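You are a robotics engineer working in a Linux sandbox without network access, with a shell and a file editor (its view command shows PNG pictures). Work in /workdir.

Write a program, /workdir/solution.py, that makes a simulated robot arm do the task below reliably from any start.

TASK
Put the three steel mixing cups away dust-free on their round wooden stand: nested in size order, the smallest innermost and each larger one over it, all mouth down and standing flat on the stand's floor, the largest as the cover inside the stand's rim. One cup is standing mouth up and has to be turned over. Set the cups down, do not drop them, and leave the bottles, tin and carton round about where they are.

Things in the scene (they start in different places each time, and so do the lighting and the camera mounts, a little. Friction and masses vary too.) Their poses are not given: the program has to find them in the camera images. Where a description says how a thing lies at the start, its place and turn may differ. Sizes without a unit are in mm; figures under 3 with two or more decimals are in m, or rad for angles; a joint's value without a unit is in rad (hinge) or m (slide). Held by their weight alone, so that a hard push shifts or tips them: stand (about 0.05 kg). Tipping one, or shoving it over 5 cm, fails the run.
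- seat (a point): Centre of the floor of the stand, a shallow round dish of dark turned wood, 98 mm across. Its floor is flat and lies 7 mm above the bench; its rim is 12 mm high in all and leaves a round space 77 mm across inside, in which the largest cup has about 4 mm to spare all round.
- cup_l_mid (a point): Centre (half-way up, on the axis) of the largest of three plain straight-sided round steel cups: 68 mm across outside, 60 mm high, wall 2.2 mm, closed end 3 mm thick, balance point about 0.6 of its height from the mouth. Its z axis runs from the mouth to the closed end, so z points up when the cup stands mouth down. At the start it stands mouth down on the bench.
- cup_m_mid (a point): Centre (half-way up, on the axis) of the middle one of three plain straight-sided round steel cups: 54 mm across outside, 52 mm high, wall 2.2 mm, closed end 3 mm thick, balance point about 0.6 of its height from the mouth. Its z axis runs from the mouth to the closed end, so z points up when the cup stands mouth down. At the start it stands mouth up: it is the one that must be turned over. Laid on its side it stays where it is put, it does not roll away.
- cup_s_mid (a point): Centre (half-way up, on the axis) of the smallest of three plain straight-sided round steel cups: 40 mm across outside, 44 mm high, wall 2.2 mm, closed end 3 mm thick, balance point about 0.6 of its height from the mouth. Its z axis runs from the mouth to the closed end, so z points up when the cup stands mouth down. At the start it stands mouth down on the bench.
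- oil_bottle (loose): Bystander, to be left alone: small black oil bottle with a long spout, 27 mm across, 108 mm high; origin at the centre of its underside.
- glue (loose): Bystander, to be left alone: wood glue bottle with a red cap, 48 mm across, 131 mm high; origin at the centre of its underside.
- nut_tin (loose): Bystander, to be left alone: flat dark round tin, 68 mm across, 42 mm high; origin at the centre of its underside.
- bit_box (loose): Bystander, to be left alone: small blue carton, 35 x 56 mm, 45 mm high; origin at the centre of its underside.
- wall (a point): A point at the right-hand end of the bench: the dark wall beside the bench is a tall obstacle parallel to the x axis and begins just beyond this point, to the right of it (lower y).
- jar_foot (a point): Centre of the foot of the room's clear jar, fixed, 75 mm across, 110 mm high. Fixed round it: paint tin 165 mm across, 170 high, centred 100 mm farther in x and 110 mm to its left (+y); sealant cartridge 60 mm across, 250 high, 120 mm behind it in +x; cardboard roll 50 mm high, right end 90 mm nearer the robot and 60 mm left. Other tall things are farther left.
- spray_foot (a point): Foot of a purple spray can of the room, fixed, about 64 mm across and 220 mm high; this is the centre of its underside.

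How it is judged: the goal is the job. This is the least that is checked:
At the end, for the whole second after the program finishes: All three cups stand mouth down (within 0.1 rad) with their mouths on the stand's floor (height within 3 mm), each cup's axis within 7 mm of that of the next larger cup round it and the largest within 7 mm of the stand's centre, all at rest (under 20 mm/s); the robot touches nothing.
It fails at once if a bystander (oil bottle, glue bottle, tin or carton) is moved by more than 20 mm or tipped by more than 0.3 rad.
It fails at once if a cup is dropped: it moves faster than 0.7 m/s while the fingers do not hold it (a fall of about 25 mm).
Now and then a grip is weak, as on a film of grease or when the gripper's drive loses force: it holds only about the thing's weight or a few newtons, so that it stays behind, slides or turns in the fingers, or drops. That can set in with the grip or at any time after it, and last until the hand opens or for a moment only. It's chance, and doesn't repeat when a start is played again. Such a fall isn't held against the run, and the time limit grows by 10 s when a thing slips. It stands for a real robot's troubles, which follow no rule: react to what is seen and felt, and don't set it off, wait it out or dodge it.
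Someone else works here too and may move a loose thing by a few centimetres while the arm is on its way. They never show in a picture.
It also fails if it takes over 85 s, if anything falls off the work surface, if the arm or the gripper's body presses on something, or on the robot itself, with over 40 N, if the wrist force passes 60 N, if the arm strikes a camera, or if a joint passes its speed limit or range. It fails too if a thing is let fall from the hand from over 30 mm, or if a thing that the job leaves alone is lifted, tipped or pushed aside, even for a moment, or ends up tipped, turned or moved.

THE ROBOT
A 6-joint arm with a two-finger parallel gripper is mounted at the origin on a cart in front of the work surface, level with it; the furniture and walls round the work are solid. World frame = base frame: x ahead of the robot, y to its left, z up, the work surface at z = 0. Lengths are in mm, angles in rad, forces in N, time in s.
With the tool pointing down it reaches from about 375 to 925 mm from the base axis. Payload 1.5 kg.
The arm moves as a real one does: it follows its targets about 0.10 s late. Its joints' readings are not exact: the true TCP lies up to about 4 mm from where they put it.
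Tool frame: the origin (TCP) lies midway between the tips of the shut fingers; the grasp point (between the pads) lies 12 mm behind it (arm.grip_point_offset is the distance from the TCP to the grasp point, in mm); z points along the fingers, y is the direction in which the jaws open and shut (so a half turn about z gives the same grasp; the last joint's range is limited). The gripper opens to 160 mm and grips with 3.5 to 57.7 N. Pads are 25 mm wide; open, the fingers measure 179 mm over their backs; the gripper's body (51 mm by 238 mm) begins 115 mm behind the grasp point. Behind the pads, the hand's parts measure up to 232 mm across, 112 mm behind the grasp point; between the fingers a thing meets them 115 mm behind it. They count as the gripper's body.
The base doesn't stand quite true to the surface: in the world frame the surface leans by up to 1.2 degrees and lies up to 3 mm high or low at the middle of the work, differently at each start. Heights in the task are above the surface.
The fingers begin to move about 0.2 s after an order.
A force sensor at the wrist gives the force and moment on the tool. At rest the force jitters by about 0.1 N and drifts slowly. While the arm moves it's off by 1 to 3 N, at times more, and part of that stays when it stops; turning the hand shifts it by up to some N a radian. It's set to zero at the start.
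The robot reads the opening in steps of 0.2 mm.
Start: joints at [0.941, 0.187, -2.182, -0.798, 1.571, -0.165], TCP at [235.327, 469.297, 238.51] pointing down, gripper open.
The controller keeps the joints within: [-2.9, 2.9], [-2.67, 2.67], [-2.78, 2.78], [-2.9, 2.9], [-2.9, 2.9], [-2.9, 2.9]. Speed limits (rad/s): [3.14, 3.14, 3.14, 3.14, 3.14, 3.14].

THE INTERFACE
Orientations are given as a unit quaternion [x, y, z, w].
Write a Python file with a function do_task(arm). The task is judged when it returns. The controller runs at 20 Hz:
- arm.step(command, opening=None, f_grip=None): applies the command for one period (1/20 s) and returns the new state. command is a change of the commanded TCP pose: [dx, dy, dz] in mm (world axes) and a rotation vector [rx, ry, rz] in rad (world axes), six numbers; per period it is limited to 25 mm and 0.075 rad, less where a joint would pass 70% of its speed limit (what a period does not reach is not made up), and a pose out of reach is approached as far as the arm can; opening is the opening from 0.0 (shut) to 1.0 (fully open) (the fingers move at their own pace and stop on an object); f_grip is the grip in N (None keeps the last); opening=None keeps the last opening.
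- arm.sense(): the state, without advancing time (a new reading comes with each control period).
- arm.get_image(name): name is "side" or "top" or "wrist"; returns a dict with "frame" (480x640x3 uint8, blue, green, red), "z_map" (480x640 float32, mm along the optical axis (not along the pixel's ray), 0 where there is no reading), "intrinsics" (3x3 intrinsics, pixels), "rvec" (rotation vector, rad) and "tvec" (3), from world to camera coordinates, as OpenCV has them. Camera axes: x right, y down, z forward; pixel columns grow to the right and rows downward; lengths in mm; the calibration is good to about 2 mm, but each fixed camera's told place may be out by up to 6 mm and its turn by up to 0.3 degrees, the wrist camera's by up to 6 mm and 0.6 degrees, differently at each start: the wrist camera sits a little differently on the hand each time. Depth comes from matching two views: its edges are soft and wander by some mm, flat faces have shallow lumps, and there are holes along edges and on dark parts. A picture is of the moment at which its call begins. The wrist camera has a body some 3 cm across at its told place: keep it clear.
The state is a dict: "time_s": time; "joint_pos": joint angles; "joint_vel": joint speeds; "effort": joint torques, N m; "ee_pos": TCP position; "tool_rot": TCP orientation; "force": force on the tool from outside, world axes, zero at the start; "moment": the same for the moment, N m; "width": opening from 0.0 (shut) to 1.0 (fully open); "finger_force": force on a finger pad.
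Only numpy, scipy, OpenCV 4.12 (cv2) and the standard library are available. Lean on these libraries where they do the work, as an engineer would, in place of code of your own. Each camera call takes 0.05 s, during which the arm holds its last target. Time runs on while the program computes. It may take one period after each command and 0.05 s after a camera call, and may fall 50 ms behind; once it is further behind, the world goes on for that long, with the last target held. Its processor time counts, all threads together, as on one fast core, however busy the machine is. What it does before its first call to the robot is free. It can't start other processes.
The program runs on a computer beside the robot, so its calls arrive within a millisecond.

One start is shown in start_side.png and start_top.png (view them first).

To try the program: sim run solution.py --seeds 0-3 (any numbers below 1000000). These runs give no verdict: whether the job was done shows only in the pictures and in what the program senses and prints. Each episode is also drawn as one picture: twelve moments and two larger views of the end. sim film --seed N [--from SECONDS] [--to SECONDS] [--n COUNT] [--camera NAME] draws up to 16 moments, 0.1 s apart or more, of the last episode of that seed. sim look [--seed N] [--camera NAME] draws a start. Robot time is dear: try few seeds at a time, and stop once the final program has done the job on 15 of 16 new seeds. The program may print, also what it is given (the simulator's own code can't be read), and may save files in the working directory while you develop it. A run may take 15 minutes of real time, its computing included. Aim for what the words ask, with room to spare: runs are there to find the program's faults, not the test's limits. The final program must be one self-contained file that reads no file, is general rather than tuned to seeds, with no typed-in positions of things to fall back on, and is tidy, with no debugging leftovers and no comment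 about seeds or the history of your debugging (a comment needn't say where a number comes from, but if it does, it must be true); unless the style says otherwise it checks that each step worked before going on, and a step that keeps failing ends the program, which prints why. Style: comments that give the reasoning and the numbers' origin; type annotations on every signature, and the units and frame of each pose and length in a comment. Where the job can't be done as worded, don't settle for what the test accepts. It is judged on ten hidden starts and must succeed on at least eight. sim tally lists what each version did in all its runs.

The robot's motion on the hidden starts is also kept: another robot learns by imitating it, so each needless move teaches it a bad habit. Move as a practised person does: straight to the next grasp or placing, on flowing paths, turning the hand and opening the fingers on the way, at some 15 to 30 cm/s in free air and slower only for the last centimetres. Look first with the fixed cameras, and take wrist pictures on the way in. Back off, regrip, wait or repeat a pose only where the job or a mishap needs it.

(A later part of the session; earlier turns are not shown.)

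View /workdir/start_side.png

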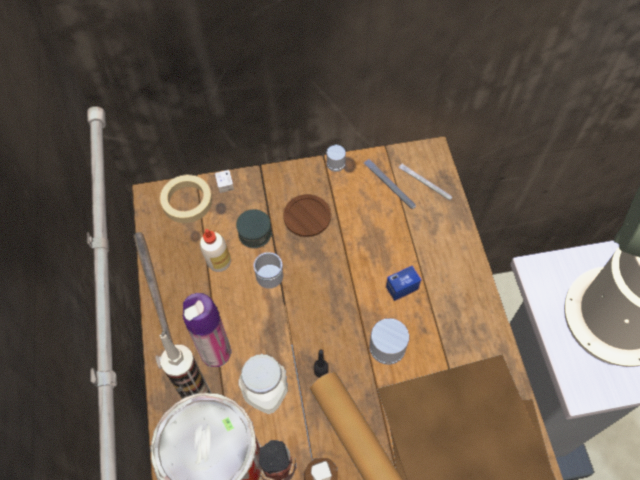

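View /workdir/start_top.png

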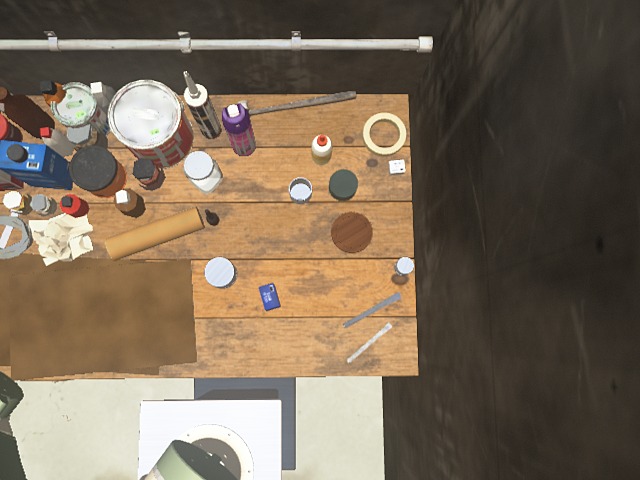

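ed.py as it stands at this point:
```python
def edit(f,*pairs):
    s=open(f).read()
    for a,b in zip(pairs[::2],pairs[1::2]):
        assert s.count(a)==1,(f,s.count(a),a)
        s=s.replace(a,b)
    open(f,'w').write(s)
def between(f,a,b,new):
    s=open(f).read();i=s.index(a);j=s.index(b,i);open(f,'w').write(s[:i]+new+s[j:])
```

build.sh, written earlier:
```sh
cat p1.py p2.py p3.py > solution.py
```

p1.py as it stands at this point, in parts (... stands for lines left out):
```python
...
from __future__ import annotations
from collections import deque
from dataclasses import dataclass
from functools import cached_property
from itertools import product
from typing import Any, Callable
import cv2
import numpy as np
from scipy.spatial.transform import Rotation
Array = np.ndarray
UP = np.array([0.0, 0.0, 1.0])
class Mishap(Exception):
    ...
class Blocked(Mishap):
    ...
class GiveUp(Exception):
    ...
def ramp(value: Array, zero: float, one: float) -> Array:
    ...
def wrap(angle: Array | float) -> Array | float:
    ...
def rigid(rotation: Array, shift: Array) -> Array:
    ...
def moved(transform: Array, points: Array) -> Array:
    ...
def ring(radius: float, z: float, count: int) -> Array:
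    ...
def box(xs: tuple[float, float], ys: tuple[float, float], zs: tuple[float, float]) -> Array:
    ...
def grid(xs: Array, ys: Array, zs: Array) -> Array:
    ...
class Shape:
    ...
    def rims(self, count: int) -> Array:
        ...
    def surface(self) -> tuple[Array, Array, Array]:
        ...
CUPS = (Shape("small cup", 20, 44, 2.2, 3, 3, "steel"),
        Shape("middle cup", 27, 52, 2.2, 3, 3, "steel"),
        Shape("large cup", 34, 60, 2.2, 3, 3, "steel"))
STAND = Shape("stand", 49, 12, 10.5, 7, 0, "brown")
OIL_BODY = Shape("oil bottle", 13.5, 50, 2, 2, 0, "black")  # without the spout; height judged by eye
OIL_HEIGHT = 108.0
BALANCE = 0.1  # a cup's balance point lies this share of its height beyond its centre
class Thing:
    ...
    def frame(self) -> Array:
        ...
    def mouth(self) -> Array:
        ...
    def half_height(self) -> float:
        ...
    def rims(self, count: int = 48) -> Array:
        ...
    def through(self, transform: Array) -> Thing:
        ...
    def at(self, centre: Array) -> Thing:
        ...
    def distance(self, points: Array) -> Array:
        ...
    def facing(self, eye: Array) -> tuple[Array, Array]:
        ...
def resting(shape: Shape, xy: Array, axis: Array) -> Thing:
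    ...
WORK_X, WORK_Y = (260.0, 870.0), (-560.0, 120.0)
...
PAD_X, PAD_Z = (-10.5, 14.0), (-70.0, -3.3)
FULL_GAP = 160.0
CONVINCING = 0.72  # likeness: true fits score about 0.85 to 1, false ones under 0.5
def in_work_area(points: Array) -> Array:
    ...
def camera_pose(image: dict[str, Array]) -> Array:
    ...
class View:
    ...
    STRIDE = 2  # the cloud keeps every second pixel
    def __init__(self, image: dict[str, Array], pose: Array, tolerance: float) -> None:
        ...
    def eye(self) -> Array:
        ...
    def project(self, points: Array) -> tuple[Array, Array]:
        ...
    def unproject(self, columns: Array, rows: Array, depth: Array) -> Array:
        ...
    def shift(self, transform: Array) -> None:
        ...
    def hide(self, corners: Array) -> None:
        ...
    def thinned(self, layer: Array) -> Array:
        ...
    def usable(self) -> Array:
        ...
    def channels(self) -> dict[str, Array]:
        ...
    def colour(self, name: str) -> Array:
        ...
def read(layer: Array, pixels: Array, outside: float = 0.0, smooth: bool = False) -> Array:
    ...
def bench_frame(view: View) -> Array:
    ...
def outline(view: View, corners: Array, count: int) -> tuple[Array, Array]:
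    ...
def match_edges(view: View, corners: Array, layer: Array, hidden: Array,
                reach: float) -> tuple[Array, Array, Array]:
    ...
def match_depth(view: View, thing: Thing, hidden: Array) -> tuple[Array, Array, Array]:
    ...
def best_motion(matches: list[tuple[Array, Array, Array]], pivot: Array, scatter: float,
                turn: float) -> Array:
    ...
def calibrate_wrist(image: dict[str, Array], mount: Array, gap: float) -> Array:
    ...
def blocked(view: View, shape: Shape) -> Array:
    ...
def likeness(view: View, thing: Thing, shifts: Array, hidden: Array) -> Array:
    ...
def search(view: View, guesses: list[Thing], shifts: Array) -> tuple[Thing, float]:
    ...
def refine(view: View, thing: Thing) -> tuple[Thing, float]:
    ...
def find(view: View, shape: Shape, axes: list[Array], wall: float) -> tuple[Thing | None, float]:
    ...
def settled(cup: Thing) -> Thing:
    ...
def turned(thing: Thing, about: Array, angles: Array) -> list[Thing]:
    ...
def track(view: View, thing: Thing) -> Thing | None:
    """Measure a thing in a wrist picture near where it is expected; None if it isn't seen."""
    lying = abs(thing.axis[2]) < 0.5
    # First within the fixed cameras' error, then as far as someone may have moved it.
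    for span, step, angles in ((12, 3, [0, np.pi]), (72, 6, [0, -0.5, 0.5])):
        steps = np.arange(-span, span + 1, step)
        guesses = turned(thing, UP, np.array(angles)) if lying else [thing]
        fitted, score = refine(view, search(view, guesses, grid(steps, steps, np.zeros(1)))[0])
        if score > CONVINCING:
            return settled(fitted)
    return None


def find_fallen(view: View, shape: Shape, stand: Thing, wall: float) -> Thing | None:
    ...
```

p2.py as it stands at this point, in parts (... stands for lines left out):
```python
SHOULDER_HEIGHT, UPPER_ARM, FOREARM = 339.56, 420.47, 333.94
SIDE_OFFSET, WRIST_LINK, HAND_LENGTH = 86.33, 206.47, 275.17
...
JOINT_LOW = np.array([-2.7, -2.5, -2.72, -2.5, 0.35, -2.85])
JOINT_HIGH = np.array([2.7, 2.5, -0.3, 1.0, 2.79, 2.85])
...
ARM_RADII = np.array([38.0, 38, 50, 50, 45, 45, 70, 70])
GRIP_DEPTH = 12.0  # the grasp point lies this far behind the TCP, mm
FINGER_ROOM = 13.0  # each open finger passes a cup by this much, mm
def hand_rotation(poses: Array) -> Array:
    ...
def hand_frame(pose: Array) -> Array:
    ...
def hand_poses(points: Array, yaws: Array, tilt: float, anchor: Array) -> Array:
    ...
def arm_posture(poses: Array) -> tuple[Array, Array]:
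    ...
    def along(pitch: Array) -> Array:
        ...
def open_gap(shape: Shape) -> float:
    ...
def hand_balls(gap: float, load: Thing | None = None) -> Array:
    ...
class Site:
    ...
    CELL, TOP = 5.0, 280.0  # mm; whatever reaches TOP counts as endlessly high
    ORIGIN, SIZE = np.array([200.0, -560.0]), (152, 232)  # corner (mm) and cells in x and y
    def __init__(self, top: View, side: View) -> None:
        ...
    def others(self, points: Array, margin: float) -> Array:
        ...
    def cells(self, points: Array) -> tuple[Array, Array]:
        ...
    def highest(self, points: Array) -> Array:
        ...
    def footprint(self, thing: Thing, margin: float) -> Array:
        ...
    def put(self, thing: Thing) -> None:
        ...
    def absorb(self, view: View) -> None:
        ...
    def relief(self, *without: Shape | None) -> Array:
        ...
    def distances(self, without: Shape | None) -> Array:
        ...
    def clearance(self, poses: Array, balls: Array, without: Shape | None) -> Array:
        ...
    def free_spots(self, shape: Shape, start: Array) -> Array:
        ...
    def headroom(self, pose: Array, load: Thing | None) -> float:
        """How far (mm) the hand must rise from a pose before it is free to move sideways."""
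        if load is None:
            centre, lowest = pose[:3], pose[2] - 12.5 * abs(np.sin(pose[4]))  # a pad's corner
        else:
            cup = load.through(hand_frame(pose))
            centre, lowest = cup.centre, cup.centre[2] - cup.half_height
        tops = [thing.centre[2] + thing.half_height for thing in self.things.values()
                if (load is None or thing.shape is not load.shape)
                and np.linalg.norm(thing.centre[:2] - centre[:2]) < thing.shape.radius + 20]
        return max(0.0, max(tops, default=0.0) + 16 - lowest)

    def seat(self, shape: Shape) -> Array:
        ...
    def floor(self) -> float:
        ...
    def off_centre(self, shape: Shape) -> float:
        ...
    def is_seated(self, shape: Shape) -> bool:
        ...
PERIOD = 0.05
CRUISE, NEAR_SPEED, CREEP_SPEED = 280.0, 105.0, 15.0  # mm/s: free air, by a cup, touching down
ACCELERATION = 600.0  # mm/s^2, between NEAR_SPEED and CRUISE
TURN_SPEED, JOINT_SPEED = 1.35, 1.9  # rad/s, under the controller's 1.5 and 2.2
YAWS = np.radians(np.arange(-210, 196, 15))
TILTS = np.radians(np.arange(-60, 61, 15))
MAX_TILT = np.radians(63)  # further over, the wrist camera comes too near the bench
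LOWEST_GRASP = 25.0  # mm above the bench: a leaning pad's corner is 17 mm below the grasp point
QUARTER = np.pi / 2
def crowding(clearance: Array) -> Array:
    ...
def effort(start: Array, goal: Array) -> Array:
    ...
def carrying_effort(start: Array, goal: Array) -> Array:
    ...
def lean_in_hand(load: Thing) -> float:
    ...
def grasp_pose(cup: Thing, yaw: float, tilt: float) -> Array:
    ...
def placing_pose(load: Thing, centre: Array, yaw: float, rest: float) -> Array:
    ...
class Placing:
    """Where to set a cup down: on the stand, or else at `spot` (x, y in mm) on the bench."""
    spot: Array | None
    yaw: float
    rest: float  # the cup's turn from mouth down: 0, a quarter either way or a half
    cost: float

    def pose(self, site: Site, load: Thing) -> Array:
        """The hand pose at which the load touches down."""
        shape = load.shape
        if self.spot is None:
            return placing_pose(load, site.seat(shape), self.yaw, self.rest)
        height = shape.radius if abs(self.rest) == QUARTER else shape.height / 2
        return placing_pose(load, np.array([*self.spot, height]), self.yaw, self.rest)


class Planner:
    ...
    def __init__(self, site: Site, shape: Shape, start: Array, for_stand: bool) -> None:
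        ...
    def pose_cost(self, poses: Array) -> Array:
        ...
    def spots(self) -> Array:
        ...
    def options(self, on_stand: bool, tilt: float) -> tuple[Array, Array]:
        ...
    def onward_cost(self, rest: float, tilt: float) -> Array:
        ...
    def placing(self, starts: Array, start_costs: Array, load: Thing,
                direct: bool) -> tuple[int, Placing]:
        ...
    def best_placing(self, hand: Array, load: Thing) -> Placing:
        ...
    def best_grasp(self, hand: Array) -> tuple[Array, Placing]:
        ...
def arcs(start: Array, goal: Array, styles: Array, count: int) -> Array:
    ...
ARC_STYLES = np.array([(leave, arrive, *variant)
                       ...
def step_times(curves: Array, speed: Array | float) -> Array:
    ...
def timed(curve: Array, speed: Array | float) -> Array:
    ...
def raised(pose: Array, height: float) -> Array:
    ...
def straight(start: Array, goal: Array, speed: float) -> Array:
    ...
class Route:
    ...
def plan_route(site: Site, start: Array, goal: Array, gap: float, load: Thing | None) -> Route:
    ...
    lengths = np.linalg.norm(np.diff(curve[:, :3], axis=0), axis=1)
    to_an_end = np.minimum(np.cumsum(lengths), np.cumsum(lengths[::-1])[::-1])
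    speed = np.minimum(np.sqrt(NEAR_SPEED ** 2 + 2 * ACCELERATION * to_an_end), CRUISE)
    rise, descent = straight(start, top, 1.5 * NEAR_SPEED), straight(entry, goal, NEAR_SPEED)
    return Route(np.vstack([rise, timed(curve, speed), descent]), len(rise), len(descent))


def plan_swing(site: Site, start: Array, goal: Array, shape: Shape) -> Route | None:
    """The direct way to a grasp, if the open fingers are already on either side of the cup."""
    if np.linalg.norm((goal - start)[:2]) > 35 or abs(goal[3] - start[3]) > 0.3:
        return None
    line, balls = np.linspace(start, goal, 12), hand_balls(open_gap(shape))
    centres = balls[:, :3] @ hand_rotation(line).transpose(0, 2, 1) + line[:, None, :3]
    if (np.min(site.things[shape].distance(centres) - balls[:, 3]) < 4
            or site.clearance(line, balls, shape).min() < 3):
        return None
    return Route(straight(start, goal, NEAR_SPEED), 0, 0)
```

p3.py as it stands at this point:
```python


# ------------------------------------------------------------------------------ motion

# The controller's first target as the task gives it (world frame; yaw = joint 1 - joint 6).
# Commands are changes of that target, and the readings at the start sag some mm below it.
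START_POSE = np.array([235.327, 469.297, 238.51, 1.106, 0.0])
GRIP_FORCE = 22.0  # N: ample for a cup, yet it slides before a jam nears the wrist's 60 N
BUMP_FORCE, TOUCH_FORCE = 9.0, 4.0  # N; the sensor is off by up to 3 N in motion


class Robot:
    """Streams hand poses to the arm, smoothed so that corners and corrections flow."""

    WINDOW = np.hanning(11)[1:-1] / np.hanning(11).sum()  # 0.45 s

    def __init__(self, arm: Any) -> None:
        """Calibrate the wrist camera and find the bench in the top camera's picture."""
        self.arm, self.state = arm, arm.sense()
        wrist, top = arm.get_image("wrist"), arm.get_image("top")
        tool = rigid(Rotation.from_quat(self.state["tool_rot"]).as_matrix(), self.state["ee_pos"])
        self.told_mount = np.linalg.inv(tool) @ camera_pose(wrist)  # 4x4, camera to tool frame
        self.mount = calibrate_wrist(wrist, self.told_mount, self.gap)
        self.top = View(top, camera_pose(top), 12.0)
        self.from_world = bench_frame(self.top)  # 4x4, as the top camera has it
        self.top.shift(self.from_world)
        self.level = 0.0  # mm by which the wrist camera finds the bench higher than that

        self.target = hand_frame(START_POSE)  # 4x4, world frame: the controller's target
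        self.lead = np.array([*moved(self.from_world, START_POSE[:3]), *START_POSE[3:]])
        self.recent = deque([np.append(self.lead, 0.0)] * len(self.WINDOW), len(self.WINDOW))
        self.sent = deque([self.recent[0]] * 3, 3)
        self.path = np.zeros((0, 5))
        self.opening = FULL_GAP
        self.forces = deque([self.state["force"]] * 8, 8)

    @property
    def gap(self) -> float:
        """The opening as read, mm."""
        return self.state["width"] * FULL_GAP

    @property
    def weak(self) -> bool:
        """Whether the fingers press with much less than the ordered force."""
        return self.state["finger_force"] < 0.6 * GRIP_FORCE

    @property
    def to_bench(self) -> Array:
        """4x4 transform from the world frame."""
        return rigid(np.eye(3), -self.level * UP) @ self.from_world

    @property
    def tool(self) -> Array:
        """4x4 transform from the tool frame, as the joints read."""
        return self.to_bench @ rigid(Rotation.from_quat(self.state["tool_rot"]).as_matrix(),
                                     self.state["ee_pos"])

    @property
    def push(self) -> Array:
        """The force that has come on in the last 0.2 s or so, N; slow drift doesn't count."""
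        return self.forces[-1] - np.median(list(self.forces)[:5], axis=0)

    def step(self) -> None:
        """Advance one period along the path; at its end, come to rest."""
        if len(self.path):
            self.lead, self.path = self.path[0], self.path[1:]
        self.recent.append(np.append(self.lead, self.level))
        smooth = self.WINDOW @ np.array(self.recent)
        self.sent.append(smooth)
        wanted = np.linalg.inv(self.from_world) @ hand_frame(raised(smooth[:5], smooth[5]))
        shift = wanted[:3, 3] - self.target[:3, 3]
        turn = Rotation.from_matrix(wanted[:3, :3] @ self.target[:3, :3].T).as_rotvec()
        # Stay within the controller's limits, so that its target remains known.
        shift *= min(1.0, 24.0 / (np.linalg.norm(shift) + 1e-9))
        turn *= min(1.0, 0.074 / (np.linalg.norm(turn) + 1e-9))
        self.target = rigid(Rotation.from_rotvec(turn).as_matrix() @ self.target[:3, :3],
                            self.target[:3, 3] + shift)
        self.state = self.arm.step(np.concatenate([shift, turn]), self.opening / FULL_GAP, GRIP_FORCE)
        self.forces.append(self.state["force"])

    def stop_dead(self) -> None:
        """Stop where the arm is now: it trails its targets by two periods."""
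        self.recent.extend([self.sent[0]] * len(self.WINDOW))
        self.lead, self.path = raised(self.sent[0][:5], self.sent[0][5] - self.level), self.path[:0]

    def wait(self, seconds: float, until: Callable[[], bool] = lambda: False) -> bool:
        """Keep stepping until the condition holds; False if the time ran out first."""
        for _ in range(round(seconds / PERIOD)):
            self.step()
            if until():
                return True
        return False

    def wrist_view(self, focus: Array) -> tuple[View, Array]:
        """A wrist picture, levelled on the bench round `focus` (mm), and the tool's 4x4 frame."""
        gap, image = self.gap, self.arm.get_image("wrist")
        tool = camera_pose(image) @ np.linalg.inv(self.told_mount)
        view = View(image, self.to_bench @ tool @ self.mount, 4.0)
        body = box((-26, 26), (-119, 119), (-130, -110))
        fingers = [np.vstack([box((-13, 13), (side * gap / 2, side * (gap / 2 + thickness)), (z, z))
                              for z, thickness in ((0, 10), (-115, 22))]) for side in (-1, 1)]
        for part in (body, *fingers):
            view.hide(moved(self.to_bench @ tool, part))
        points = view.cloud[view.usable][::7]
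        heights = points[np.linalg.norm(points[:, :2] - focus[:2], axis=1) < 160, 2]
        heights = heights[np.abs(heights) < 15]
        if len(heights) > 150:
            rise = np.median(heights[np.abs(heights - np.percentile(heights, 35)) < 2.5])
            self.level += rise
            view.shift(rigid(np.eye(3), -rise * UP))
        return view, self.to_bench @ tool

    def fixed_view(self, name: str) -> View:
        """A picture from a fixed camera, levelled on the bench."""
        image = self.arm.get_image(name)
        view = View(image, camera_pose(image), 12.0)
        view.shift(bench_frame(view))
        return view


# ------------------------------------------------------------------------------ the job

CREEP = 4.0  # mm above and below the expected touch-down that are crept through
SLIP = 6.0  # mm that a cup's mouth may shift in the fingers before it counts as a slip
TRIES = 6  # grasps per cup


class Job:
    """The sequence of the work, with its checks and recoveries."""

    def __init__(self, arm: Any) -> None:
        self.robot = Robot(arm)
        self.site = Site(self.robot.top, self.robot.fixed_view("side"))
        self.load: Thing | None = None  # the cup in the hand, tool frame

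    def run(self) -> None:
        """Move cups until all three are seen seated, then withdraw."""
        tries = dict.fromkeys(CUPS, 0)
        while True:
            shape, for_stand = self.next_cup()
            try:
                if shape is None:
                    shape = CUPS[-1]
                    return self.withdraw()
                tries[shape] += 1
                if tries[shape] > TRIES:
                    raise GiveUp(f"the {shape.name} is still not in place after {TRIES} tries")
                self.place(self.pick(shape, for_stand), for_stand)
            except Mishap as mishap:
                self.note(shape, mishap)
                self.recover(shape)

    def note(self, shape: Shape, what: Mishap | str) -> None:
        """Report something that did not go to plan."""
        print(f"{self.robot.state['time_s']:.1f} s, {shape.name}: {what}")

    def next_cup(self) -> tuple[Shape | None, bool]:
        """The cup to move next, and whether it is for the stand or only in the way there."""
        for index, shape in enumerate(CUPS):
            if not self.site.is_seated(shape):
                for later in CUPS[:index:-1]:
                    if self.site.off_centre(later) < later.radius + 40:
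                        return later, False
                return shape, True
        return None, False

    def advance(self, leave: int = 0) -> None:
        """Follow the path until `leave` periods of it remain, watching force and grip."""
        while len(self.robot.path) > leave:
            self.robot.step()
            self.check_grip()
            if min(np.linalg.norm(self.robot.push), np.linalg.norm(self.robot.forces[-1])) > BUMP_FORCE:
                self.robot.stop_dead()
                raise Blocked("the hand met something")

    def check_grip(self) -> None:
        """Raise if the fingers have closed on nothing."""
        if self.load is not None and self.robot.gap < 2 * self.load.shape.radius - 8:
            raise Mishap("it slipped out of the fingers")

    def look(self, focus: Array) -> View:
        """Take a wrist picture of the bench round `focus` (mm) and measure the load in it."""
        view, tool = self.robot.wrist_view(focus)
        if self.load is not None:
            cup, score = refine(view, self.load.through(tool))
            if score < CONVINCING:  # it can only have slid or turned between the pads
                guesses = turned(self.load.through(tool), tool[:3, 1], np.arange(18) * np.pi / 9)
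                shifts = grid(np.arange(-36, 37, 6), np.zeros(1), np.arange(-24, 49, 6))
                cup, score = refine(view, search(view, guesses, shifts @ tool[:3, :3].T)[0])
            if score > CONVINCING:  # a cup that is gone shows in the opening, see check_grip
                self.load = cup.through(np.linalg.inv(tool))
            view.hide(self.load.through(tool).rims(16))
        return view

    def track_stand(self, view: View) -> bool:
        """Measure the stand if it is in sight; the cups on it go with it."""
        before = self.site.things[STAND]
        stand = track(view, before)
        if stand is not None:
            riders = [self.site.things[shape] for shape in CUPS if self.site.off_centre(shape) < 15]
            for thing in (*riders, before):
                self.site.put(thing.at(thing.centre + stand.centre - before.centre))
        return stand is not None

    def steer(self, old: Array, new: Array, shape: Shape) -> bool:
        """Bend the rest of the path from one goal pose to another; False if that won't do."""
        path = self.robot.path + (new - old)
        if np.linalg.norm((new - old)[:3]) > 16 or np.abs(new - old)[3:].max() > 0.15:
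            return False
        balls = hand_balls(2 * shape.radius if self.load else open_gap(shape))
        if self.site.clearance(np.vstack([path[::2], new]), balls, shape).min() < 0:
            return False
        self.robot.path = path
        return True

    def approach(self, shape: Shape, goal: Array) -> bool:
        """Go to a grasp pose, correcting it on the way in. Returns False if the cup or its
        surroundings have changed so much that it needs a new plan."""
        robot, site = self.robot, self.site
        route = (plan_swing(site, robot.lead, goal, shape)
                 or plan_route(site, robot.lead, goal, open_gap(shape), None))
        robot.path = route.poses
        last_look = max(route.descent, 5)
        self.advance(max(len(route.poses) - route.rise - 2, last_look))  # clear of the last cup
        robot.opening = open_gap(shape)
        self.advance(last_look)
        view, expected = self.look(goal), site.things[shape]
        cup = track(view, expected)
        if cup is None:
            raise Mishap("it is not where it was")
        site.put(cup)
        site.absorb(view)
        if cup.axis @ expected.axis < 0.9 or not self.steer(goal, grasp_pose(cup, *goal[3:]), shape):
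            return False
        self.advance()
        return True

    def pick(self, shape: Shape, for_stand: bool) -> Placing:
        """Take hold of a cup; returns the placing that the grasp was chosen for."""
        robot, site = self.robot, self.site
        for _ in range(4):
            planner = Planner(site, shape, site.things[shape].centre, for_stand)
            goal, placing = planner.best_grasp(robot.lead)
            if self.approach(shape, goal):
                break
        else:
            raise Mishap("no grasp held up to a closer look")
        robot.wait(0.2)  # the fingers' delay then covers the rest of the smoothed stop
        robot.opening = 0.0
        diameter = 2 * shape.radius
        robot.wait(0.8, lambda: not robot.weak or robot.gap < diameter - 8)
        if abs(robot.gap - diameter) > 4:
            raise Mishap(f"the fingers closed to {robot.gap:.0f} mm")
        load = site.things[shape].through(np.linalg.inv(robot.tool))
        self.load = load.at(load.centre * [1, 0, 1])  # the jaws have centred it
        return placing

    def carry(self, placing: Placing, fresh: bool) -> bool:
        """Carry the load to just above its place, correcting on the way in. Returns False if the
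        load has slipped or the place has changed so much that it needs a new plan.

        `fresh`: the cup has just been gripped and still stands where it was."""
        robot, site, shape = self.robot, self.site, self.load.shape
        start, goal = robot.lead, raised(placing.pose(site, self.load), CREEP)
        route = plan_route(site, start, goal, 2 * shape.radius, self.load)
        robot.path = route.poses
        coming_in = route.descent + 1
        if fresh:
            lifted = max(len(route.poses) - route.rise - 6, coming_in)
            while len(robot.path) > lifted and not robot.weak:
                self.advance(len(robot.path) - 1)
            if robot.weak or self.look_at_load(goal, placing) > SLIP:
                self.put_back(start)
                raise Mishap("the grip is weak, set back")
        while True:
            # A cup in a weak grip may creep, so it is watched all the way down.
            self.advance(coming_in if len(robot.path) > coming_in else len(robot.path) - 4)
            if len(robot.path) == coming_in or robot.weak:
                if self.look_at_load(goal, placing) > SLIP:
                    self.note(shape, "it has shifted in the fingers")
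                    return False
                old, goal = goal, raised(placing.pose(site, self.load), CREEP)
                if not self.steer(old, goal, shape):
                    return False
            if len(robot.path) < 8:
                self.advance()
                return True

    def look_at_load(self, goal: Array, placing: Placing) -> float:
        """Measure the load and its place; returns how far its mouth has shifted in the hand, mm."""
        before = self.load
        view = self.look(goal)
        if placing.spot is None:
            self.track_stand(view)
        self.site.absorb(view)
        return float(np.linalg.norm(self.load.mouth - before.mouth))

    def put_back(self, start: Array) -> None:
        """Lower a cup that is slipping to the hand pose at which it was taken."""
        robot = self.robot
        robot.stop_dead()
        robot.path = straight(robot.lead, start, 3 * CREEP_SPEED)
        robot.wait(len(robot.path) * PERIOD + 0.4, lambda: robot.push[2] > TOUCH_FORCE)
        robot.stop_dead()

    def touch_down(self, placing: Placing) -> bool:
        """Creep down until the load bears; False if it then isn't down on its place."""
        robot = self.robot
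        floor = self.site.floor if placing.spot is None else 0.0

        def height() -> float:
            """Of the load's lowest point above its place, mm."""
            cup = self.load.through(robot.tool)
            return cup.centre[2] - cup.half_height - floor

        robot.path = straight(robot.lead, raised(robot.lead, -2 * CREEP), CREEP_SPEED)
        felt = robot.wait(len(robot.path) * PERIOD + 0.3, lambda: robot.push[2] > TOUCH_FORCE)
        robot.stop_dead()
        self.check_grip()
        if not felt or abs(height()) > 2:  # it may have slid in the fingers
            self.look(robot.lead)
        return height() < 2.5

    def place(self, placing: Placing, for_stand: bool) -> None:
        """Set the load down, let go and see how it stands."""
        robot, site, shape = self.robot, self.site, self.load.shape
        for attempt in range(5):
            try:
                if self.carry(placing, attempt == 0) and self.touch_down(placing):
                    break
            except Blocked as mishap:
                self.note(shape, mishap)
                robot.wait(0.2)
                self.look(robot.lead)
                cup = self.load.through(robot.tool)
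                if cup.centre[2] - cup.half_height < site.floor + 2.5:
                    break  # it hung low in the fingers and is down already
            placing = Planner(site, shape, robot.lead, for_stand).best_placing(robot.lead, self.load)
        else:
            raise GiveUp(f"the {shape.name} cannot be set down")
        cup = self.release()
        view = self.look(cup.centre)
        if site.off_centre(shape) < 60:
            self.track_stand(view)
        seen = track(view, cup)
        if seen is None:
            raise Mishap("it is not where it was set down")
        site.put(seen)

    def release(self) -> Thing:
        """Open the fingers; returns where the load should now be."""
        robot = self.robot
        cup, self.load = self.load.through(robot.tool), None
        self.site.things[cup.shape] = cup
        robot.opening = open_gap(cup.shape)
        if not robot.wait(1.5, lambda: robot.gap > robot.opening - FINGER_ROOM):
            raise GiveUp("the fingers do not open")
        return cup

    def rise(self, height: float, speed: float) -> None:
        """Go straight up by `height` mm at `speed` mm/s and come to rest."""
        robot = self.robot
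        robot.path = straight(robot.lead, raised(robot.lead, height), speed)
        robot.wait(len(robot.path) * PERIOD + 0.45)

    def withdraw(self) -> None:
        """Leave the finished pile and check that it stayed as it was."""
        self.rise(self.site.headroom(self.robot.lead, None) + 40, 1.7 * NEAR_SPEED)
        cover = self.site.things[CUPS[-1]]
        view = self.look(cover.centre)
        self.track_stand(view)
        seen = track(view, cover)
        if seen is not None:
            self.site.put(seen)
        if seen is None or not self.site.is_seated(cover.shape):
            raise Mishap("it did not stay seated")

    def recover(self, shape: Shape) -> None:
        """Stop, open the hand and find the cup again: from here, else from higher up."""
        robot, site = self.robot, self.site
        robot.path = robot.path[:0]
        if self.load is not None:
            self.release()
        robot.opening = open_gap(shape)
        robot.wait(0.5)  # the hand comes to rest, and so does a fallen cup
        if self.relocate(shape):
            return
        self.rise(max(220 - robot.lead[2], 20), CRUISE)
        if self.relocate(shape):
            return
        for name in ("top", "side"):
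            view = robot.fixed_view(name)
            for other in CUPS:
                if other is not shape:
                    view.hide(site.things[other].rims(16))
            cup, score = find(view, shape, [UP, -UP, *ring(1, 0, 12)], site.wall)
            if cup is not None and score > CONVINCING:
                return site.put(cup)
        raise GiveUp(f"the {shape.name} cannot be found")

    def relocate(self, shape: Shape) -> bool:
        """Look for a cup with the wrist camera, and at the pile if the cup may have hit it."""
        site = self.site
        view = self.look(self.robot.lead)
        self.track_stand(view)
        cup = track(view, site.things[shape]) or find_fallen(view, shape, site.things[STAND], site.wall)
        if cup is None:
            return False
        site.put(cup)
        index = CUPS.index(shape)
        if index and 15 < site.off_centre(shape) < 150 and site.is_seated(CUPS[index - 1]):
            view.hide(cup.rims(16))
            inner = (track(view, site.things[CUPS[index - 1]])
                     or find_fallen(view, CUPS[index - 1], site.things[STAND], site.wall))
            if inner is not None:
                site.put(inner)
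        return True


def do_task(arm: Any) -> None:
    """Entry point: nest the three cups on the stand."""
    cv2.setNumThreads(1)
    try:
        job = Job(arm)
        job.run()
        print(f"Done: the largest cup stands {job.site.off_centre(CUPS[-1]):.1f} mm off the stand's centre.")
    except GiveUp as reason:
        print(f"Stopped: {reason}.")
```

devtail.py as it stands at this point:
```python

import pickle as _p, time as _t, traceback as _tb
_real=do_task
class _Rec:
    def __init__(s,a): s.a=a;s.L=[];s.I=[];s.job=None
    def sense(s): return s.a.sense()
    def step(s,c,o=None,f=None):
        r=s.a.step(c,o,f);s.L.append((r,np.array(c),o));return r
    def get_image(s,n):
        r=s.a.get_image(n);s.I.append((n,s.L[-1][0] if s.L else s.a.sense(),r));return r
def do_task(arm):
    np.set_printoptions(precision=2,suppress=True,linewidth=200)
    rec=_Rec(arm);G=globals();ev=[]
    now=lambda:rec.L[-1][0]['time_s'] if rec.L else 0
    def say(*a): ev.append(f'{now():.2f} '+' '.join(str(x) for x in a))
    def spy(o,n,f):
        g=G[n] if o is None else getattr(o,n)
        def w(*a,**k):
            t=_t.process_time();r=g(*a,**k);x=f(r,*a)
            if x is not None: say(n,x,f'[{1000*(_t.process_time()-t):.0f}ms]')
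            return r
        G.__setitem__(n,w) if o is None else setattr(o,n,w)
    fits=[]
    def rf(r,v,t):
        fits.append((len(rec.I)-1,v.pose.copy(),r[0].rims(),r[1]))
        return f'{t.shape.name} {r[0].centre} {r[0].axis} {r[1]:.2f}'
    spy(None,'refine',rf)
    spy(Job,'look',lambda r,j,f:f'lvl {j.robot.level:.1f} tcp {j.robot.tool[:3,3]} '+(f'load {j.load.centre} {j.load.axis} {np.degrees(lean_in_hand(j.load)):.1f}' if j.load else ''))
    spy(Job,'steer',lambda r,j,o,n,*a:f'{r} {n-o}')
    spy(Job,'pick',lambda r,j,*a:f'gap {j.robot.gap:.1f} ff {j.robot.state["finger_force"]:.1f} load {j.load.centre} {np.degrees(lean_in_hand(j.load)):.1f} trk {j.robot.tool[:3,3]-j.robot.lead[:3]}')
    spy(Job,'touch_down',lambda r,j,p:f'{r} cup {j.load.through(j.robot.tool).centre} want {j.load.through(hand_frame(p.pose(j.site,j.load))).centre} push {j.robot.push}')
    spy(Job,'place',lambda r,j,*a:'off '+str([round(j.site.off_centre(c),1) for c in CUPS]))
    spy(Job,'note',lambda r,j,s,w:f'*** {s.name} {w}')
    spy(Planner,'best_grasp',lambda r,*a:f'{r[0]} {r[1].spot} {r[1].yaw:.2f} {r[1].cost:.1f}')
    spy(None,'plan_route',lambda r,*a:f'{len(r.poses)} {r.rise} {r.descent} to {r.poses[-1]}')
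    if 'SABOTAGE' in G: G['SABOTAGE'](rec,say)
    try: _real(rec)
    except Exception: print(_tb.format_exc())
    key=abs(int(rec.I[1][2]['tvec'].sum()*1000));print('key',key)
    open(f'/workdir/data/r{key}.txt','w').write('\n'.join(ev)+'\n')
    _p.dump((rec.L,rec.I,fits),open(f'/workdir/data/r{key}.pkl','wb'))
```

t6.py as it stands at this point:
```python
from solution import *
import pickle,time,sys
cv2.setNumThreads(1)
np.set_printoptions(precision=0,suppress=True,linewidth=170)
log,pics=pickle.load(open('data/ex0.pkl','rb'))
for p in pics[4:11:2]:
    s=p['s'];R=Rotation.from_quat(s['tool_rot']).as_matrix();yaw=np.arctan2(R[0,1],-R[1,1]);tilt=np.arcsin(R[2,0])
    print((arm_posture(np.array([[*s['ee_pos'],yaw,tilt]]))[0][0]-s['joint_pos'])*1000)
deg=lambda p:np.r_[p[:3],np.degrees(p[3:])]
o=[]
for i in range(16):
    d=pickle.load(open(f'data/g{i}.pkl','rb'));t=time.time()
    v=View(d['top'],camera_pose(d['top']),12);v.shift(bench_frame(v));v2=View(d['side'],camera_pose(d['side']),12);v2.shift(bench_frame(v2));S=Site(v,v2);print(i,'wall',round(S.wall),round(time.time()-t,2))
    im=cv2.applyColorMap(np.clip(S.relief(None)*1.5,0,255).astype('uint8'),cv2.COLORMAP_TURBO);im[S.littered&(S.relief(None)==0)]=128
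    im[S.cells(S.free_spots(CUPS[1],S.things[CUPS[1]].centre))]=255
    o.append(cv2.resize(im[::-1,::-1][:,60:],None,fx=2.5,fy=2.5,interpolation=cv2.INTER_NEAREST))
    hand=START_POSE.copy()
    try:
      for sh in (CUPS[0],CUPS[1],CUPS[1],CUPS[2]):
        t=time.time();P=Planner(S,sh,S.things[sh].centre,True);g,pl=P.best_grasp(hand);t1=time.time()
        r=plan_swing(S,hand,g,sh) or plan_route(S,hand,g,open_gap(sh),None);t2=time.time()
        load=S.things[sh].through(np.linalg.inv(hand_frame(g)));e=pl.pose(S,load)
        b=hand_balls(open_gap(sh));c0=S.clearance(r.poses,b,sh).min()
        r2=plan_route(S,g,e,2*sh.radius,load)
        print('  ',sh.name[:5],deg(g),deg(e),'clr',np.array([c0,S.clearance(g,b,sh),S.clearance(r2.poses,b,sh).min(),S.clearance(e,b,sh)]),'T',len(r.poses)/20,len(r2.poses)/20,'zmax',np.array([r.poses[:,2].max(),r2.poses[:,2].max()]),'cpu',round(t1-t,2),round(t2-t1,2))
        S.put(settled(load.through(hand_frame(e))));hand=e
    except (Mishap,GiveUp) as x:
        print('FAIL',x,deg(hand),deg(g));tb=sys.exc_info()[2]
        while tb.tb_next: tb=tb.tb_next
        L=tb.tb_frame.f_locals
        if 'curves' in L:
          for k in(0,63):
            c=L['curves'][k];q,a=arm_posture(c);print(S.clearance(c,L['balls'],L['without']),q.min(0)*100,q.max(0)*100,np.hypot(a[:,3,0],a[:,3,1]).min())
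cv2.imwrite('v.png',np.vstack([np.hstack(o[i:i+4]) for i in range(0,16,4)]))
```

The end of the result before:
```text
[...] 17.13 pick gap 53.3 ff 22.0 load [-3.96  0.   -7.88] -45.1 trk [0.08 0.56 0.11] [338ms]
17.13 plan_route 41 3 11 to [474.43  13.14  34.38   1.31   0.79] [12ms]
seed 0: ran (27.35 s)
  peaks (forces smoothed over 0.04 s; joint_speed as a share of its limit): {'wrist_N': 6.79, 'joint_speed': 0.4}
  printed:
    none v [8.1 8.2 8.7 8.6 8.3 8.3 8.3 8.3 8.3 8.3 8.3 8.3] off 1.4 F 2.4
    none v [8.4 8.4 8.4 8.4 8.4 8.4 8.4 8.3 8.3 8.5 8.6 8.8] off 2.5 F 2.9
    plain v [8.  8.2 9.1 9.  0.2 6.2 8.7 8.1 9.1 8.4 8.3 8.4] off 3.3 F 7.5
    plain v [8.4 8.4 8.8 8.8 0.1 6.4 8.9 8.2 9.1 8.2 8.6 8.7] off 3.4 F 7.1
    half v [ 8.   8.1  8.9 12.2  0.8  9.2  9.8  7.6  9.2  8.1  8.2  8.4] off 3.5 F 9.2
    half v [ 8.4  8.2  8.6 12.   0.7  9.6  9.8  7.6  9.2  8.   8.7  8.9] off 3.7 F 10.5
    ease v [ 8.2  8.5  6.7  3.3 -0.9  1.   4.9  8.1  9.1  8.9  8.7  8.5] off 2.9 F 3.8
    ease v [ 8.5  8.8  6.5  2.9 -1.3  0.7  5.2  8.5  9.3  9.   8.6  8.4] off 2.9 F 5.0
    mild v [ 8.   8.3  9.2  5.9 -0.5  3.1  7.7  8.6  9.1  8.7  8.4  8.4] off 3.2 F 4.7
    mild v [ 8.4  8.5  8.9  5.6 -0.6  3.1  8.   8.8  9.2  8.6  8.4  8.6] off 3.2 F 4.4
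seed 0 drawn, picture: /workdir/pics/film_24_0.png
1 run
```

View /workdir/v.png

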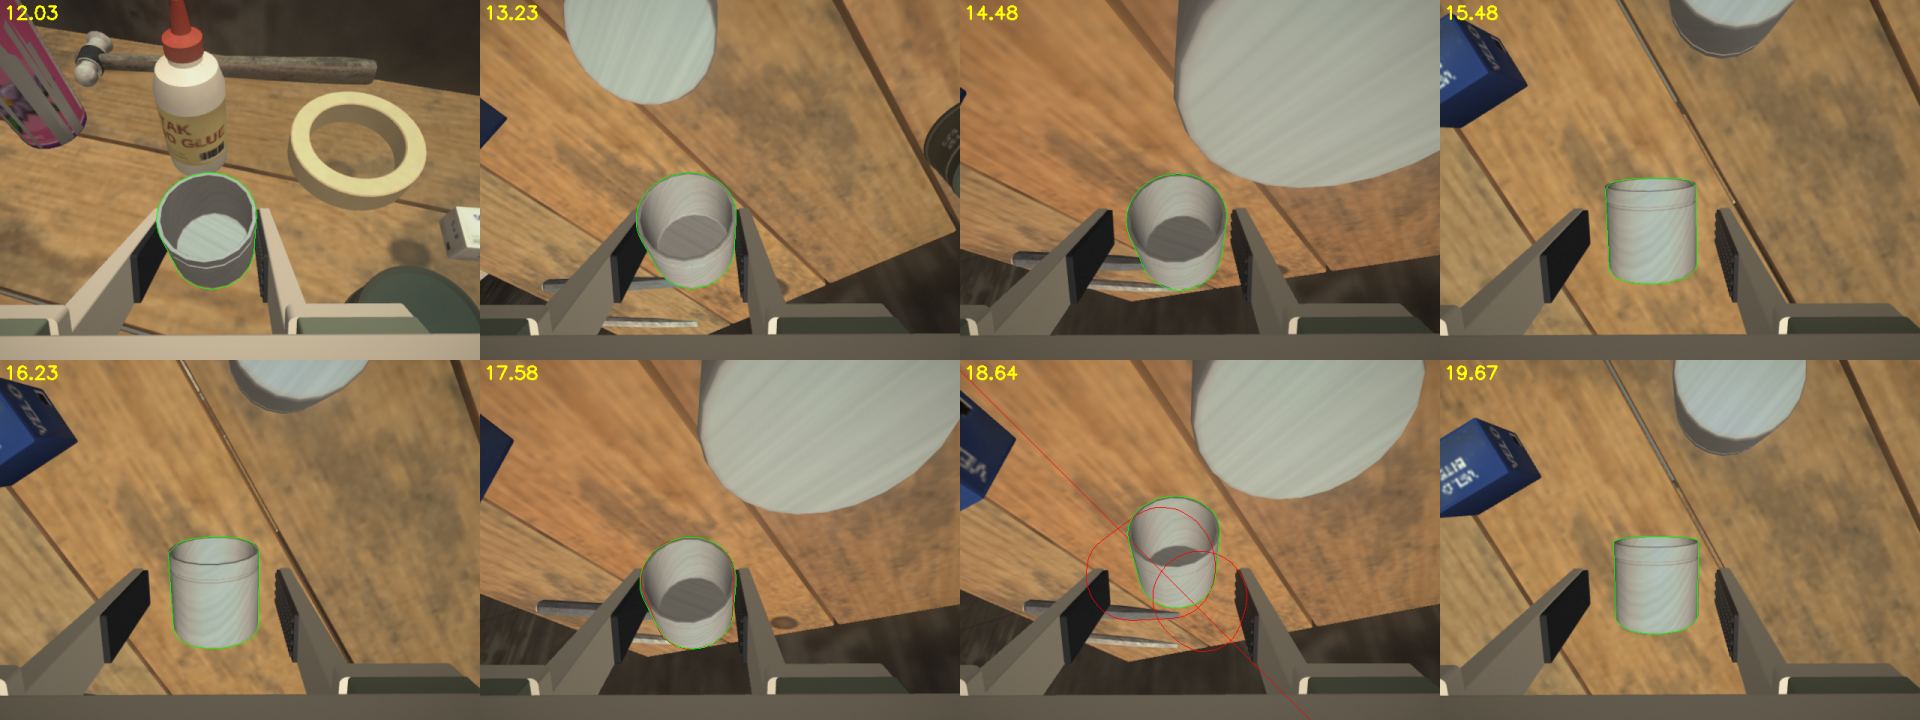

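```bash
cd /workdir; python3 - <<'E'
from ed import *
edit('p1.py','''    # First within the fixed cameras' error, then as far as someone may have moved it.
    for span, step, angles in ((12, 3, [0, np.pi]), (72, 6, [0, -0.5, 0.5])):''','''    # First within the fixed cameras' error, then as far as someone may have moved it. From above
    # a lying cup looks the same either way round, so it is reversed only if nothing else fits.
    for span, step, angles in ((12, 3, [0]), (72, 6, [0, -0.5, 0.5]), (24, 6, [np.pi]))[:2 + lying]:''','lying = abs(thing.axis[2]) < 0.5','lying = bool(abs(thing.axis[2]) < 0.5)')
edit('p2.py','default=0.0) + 16 - lowest','default=0.0) + 17 - lowest')
between('p3.py','    def step(self)','    def wait(','''    def follow(self, path: Array) -> None:
        """Take up a new path, one hand pose per period, and count forces from here."""
        self.path = path
        self.forces.extend([self.state["force"]] * self.forces.maxlen)

    def send(self, point: Array) -> None:
        """Command a hand pose, with the bench's level as a sixth number, for one period."""
        self.sent.append(point)
        wanted = np.linalg.inv(self.from_world) @ hand_frame(raised(point[:5], point[5]))
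        shift = wanted[:3, 3] - self.target[:3, 3]
        turn = Rotation.from_matrix(wanted[:3, :3] @ self.target[:3, :3].T).as_rotvec()
        # Stay within the controller's limits, so that its target remains known.
        shift *= min(1.0, 24.0 / (np.linalg.norm(shift) + 1e-9))
        turn *= min(1.0, 0.074 / (np.linalg.norm(turn) + 1e-9))
        self.target = rigid(Rotation.from_rotvec(turn).as_matrix() @ self.target[:3, :3],
                            self.target[:3, 3] + shift)
        self.state = self.arm.step(np.concatenate([shift, turn]), self.opening / FULL_GAP, GRIP_FORCE)
        self.forces.append(self.state["force"])

    def step(self, halved: bool = False) -> None:
        """Advance one period along the path; at its end, come to rest.

        A `halved` step goes half the way, and the next step the other half."""
        if not self.half_done:
            if len(self.path):
                self.lead, self.path = self.path[0], self.path[1:]
            self.recent.append(np.append(self.lead, self.level))
        smooth = self.WINDOW @ np.array(self.recent)
        self.half_done = halved
        self.send((smooth + self.sent[-1]) / 2 if halved else smooth)

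    def stop(self, in_contact: bool) -> None:
        """Stop at once; in contact, where the arm is now, which is two periods behind its target."""
        point = self.sent[0 if in_contact else -1]
        self.recent.extend([point] * len(self.WINDOW))
        self.lead, self.path = raised(point[:5], point[5] - self.level), self.path[:0]

''')
edit('p3.py','''        self.opening = FULL_GAP
''','''        self.half_done = False
        self.opening = FULL_GAP  # mm, as ordered
''','''        gap, image = self.gap,''','''        if len(self.path):
            self.step(halved=True)  # the arm holds still for a picture; ease into and out of that
        gap, image = self.gap,''','9.0, 4.0','10.0, 4.0','''                self.robot.stop_dead()
                raise Blocked''','''                self.robot.stop(in_contact=True)
                raise Blocked''','''        robot.wait(0.2)  # the fingers''','''        robot.wait(0.25)  # the fingers''')
between('p3.py','    def steer(','    def pick(','''    def steer(self, old: Array, new: Array, shape: Shape) -> bool:
        """Bend the rest of the path from one goal pose to another; False if that won't do."""
        change = new - old
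        if np.linalg.norm(change[:2]) > 16 or np.abs(change[3:]).max() > 0.15:
            return False
        path = self.robot.path + change
        balls = hand_balls(2 * shape.radius if self.load else open_gap(shape))
        if self.site.clearance(np.vstack([path[::2], new]), balls, shape).min() < 0:
            return False
        self.robot.path = path
        return True

    def approach(self, shape: Shape, goal: Array) -> bool:
        """Go to a grasp pose, correcting it on the way in. Returns False if the cup or its
        surroundings have changed so much that it needs a new plan."""
        robot, site, expected = self.robot, self.site, self.site.things[shape]
        swing = plan_swing(site, robot.lead, goal, shape)
        if swing is not None:  # it has just been measured, between the open fingers
            robot.follow(swing)
            self.advance()
            return True
        route = plan_route(site, robot.lead, goal, open_gap(shape), None)
        robot.follow(route.poses)
        self.advance(max(len(route.poses) - route.rise - 2, route.descent))  # clear of the last cup
        robot.opening = open_gap(shape)
        self.advance(route.descent + 1)
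        for _ in range(3):
            if not robot.has_in_view(expected.centre):
                self.advance(max(len(robot.path) - 1, 0))
        view = self.look(goal)
        cup = track(view, expected)
        if cup is None:
            raise Mishap("it is not where it was")
        site.put(cup)
        site.absorb(view)
        if cup.axis @ expected.axis < 0.9 or not self.steer(goal, grasp_pose(cup, *goal[3:]), shape):
            return False
        self.advance()
        return True

''')
edit('p3.py','''    def wrist_view(''','''    def has_in_view(self, point: Array) -> bool:
        """Whether the wrist camera sees a point (mm) clear of the fingers and the hand's body."""
        ray = moved(np.linalg.inv(self.tool), point) - self.mount[:3, 3]
        return -ray[0] < 0.42 * ray[2] and abs(ray[1]) < 0.22 * ray[2]

    def wrist_view(''')
edit('p2.py','def plan_swing(site: Site, start: Array, goal: Array, shape: Shape) -> Route | None:\n    """The direct way to a grasp, if the open fingers are already on either side of the cup."""','def plan_swing(site: Site, start: Array, goal: Array, shape: Shape) -> Array | None:\n    """Hand poses straight to a grasp, if the open fingers are already on either side of the cup."""',
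'return Route(straight(start, goal, NEAR_SPEED), 0, 0)','return straight(start, goal, NEAR_SPEED)',
'if np.linalg.norm((goal - start)[:2]) > 35 or abs(goal[3] - start[3]) > 0.3:','if np.linalg.norm((goal - start)[:3]) > 35 or abs(goal[3] - start[3]) > 0.3:',
'''    def pose(self, site: Site, load: Thing)''','''    def floor(self, site: Site) -> float:
        """Height of the surface that the cup is to rest on, mm."""
        return site.floor if self.spot is None else 0.0

    def pose(self, site: Site, load: Thing)''')
between('p3.py','    def carry(','        cup = self.release()','''    def set_off(self, placing: Placing) -> tuple[Array, Route]:
        """Start the load on its way; returns the hand pose just above its place, and the route."""
        goal = raised(placing.pose(self.site, self.load), CREEP)
        route = plan_route(self.site, self.robot.lead, goal, 2 * self.load.shape.radius, self.load)
        self.robot.follow(route.poses)
        return goal, route

    def look_at_place(self, goal: Array, placing: Placing) -> None:
        """Measure the load and, if they are in sight, the surroundings of the hand pose `goal`."""
        view = self.look(goal)
        if placing.spot is None:
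            self.track_stand(view)
        self.site.absorb(view)

    def comes_along(self, goal: Array, route: Route, placing: Placing) -> bool:
        """Lift the load by some 20 mm; False if the grip gives way or the cup lags behind."""
        robot, before = self.robot, self.load
        while len(robot.path) > max(len(route.poses) - route.rise - 5, route.descent + 2):
            if robot.weak:
                return False
            self.advance(len(robot.path) - 1)
        self.look_at_place(goal, placing)
        return np.linalg.norm(self.load.mouth - before.mouth) < SLIP

    def put_back(self, start: Array, floor: float) -> bool:
        """Lower a slipping cup towards the hand pose `start`, until it rests at height `floor` (mm)."""
        robot = self.robot
        robot.stop(in_contact=False)
        robot.wait(0.15)
        if robot.lead[2] > start[2] + CREEP:
            robot.follow(straight(robot.lead, raised(start, CREEP), 4 * CREEP_SPEED))
            self.advance()
        return self.touch_down(floor)

    def bring_in(self, goal: Array, route: Route, placing: Placing) -> bool:
        """Carry the load on to just above its place, correcting on the way in. Returns False if
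        the load has slipped or the place has changed so much that it needs a new plan."""
        robot = self.robot
        self.advance(route.descent + 2)
        while True:
            self.look_at_place(goal, placing)
            old, goal = goal, raised(placing.pose(self.site, self.load), CREEP)
            if not self.steer(old, goal, self.load.shape):
                self.note(self.load.shape, "it has shifted in the fingers, or its place has changed")
                return False
            self.advance(max(len(robot.path) - 5, 0))
            if not robot.weak or len(robot.path) < 4:  # in a weak grip it may creep: keep watching
                self.advance()
                return True

    def load_height(self) -> float:
        """Height of the load's lowest point, mm."""
        cup = self.load.through(self.robot.tool)
        return cup.centre[2] - cup.half_height

    def touch_down(self, floor: float) -> bool:
        """Creep down until the load bears; False if it then isn't down at height `floor` (mm)."""
        robot = self.robot
        robot.follow(straight(robot.lead, raised(robot.lead, -2 * CREEP), CREEP_SPEED))
        felt = robot.wait(len(robot.path) * PERIOD + 0.3, lambda: robot.push[2] > TOUCH_FORCE)
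        robot.stop(in_contact=True)
        self.check_grip()
        if not felt or abs(self.load_height() - floor) > 1.5:  # it may have slid in the fingers
            self.look(robot.lead)
        return self.load_height() < floor + 2

    def deliver(self, placing: Placing, for_stand: bool) -> None:
        """Bring a cup that has just been gripped to rest on its place, still in the hand."""
        robot, site, shape = self.robot, self.site, self.load.shape
        start, start_floor = robot.lead, self.load_height()
        for attempt in range(5):
            try:
                goal, route = self.set_off(placing)
                if attempt == 0 and not self.comes_along(goal, route, placing):
                    if self.put_back(start, start_floor):
                        raise Mishap("the grip was weak, so it was put back")
                elif self.bring_in(goal, route, placing) and self.touch_down(placing.floor(site)):
                    return
            except Blocked as mishap:
                self.note(shape, mishap)
                robot.wait(0.2)
                self.look(robot.lead)
                there = np.linalg.norm((robot.lead - placing.pose(site, self.load))[:2]) < 8
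                if there and self.load_height() < placing.floor(site) + 2:
                    return  # it hung low in the fingers and is down already
            placing = Planner(site, shape, robot.lead, for_stand).best_placing(robot.lead, self.load)
        raise GiveUp(f"the {shape.name} cannot be set down")

    def place(self, placing: Placing, for_stand: bool) -> None:
        """Set the load down, let go and see how it stands."""
        site, shape = self.site, self.load.shape
        self.deliver(placing, for_stand)
''')
edit('p3.py','        robot.path = straight(robot.lead, raised(robot.lead, height), speed)','        robot.follow(straight(robot.lead, raised(robot.lead, height), speed))')
edit('devtail.py','''want {j.load.through(hand_frame(p.pose(j.site,j.load))).centre} push''','''h {j.load_height()-p:.1f} push''')
edit('t6.py','r=plan_swing(S,hand,g,sh) or plan_route(S,hand,g,open_gap(sh),None)','r=plan_swing(S,hand,g,sh);r=Route(r,0,0) if r is not None else plan_route(S,hand,g,open_gap(sh),None)')
E
sh build.sh; sim run dev.py --seeds 5-10
```

```text
seed 5: ran (32.22 s, 0.77 s of it while the program computed)
  peaks (forces smoothed over 0.04 s; joint_speed as a share of its limit): {'wrist_N': 13.48, 'joint_speed': 0.55}
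  printed:
    5.3 s, small cup: the grip was weak, so it was put back
    13.8 s, middle cup: the grip was weak, so it was put back
    Done: the largest cup stands 3.4 mm off the stand's centre.
    key 1615505
seed 6: ran (25.79 s, 0.19 s of it while the program computed)
  peaks (forces smoothed over 0.04 s; joint_speed as a share of its limit): {'wrist_N': 14.1, 'joint_speed': 0.59}
  printed:
    Done: the largest cup stands 2.3 mm off the stand's centre.
    key 1577226
seed 7: ran (20.73 s, 0.33 s of it while the program computed)
  peaks (forces smoothed over 0.04 s; joint_speed as a share of its limit): {'wrist_N': 19.19, 'joint_speed': 0.6}
  printed:
    17.6 s, middle cup: the hand met something
    18.3 s, middle cup: it has shifted in the fingers, or its place has changed
    18.7 s, middle cup: it has shifted in the fingers, or its place has changed
    19.0 s, middle cup: it has shifted in the fingers, or its place has changed
    19.4 s, middle cup: it has shifted in the fingers, or its place has changed
    Stopped: the middle cup cannot be set down.
    key 1542203
seed 8: ran (30.24 s, 0.84 s of it while the program computed)
  peaks (forces smoothed over 0.04 s; joint_speed as a share of its limit): {'wrist_N': 15.82, 'joint_speed': 0.6}; upsets: ['cup_l was moved 16 mm at 2.6 s']
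  printed:
    12.5 s, middle cup: it is not where it was set down
    Done: the largest cup stands 2.9 mm off the stand's centre.
    key 1599851
seed 9: ran (25.92 s, 0.27 s of it while the program computed)
  peaks (forces smoothed over 0.04 s; joint_speed as a share of its limit): {'wrist_N': 10.23, 'joint_speed': 0.57}; upsets: ['cup_l was moved 22 mm at 3.0 s']
  printed:
    Done: the largest cup stands 1.0 mm off the stand's centre.
    key 1614136
seed 10: ran (16.88 s, 0.13 s of it while the program computed)
  peaks (forces smoothed over 0.04 s; joint_speed as a share of its limit): {'wrist_N': 25.36, 'joint_speed': 0.59}
  printed:
    Traceback (most recent call last):
      File "/workdir/dev.py", line 1553, in do_task
        try: _real(rec)
             ~~~~~^^^^^
      File "/workdir/dev.py", line 1513, in do_task
        job.run()
        ~~~~~~~^^
      File "/workdir/dev.py", line 1220, in run
        self.place(self.pick(shape, for_stand), for_stand)
        ~~~~~~~~~~^^^^^^^^^^^^^^^^^^^^^^^^^^^^^^^^^^^^^^^^
      File "/workdir/dev.py", line 1535, in w
        t=_t.process_time();r=g(*a,**k);x=f(r,*a)
                              ~^^^^^^^^
      File "/workdir/dev.py", line 1428, in place
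        self.deliver(placing, for_stand)
        ~~~~~~~~~~~~^^^^^^^^^^^^^^^^^^^^
      File "/workdir/dev.py", line 1410, in deliver
        if attempt == 0 and not self.comes_along(goal, route, placing):
                                ~~~~~~~~~~~~~~~~^^^^^^^^^^^^^^^^^^^^^^
      File "/workdir/dev.py", line 1358, in comes_along
        self.look_at_place(goal, placing)
        ~~~~~~~~~~~~~~~~~~^^^^^^^^^^^^^^^
      File "/workdir/dev.py", line 1348, in look_at_place
        self.track_stand(view)
        ~~~~~~~~~~~~~~~~^^^^^^
      File "/workdir/dev.py", line 1270, in track_stand
        stand = track(view, before)
      File "/workdir/dev.py", line 507, in track
        fitted, score = refine(view, search(view, guesses, grid(steps, steps, np.zeros(1)))[0])
                        ~~~~~~^^^^^^^^^^^^^^^^^^^^^^^^^^^^^^^^^^^^^^^^^^^^^^^^^^^^^^^^^^^^^^^^^
      File "/workdir/dev.py", line 1535, in w
        t=_t.process_time();r=g(*a,**k);x=f(r,*a)
                              ~^^^^^^^^
      File "/workdir/dev.py", line 462, in refine
        match_depth(view, thing, hidden)]
        ~~~~~~~~~~~^^^^^^^^^^^^^^^^^^^^^
      File "/workdir/dev.py", line 362, in match_depth
        gaps = view.unproject(*pixels.T, read(view.depth, pixels)) - points
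                                         ~~~~^^^^^^^^^^^^^^^^^^^^
      File "/workdir/dev.py", line 300, in read
        where = np.atleast_3d(pixels.astype(np.float32)).reshape(len(pixels), -1, 2)
    ValueError: cannot reshape array of size 0 into shape (0,newaxis,2)
    
    key 1611705
seed 5 drawn, picture: /workdir/pics/film_30_5.png
seed 6 drawn, picture: /workdir/pics/film_30_6.png
seed 7 drawn, picture: /workdir/pics/film_30_7.png
seed 8 drawn, picture: /workdir/pics/film_30_8.png
seed 9 drawn, picture: /workdir/pics/film_30_9.png
seed 10 drawn, picture: /workdir/pics/film_30_10.png
6 run
```

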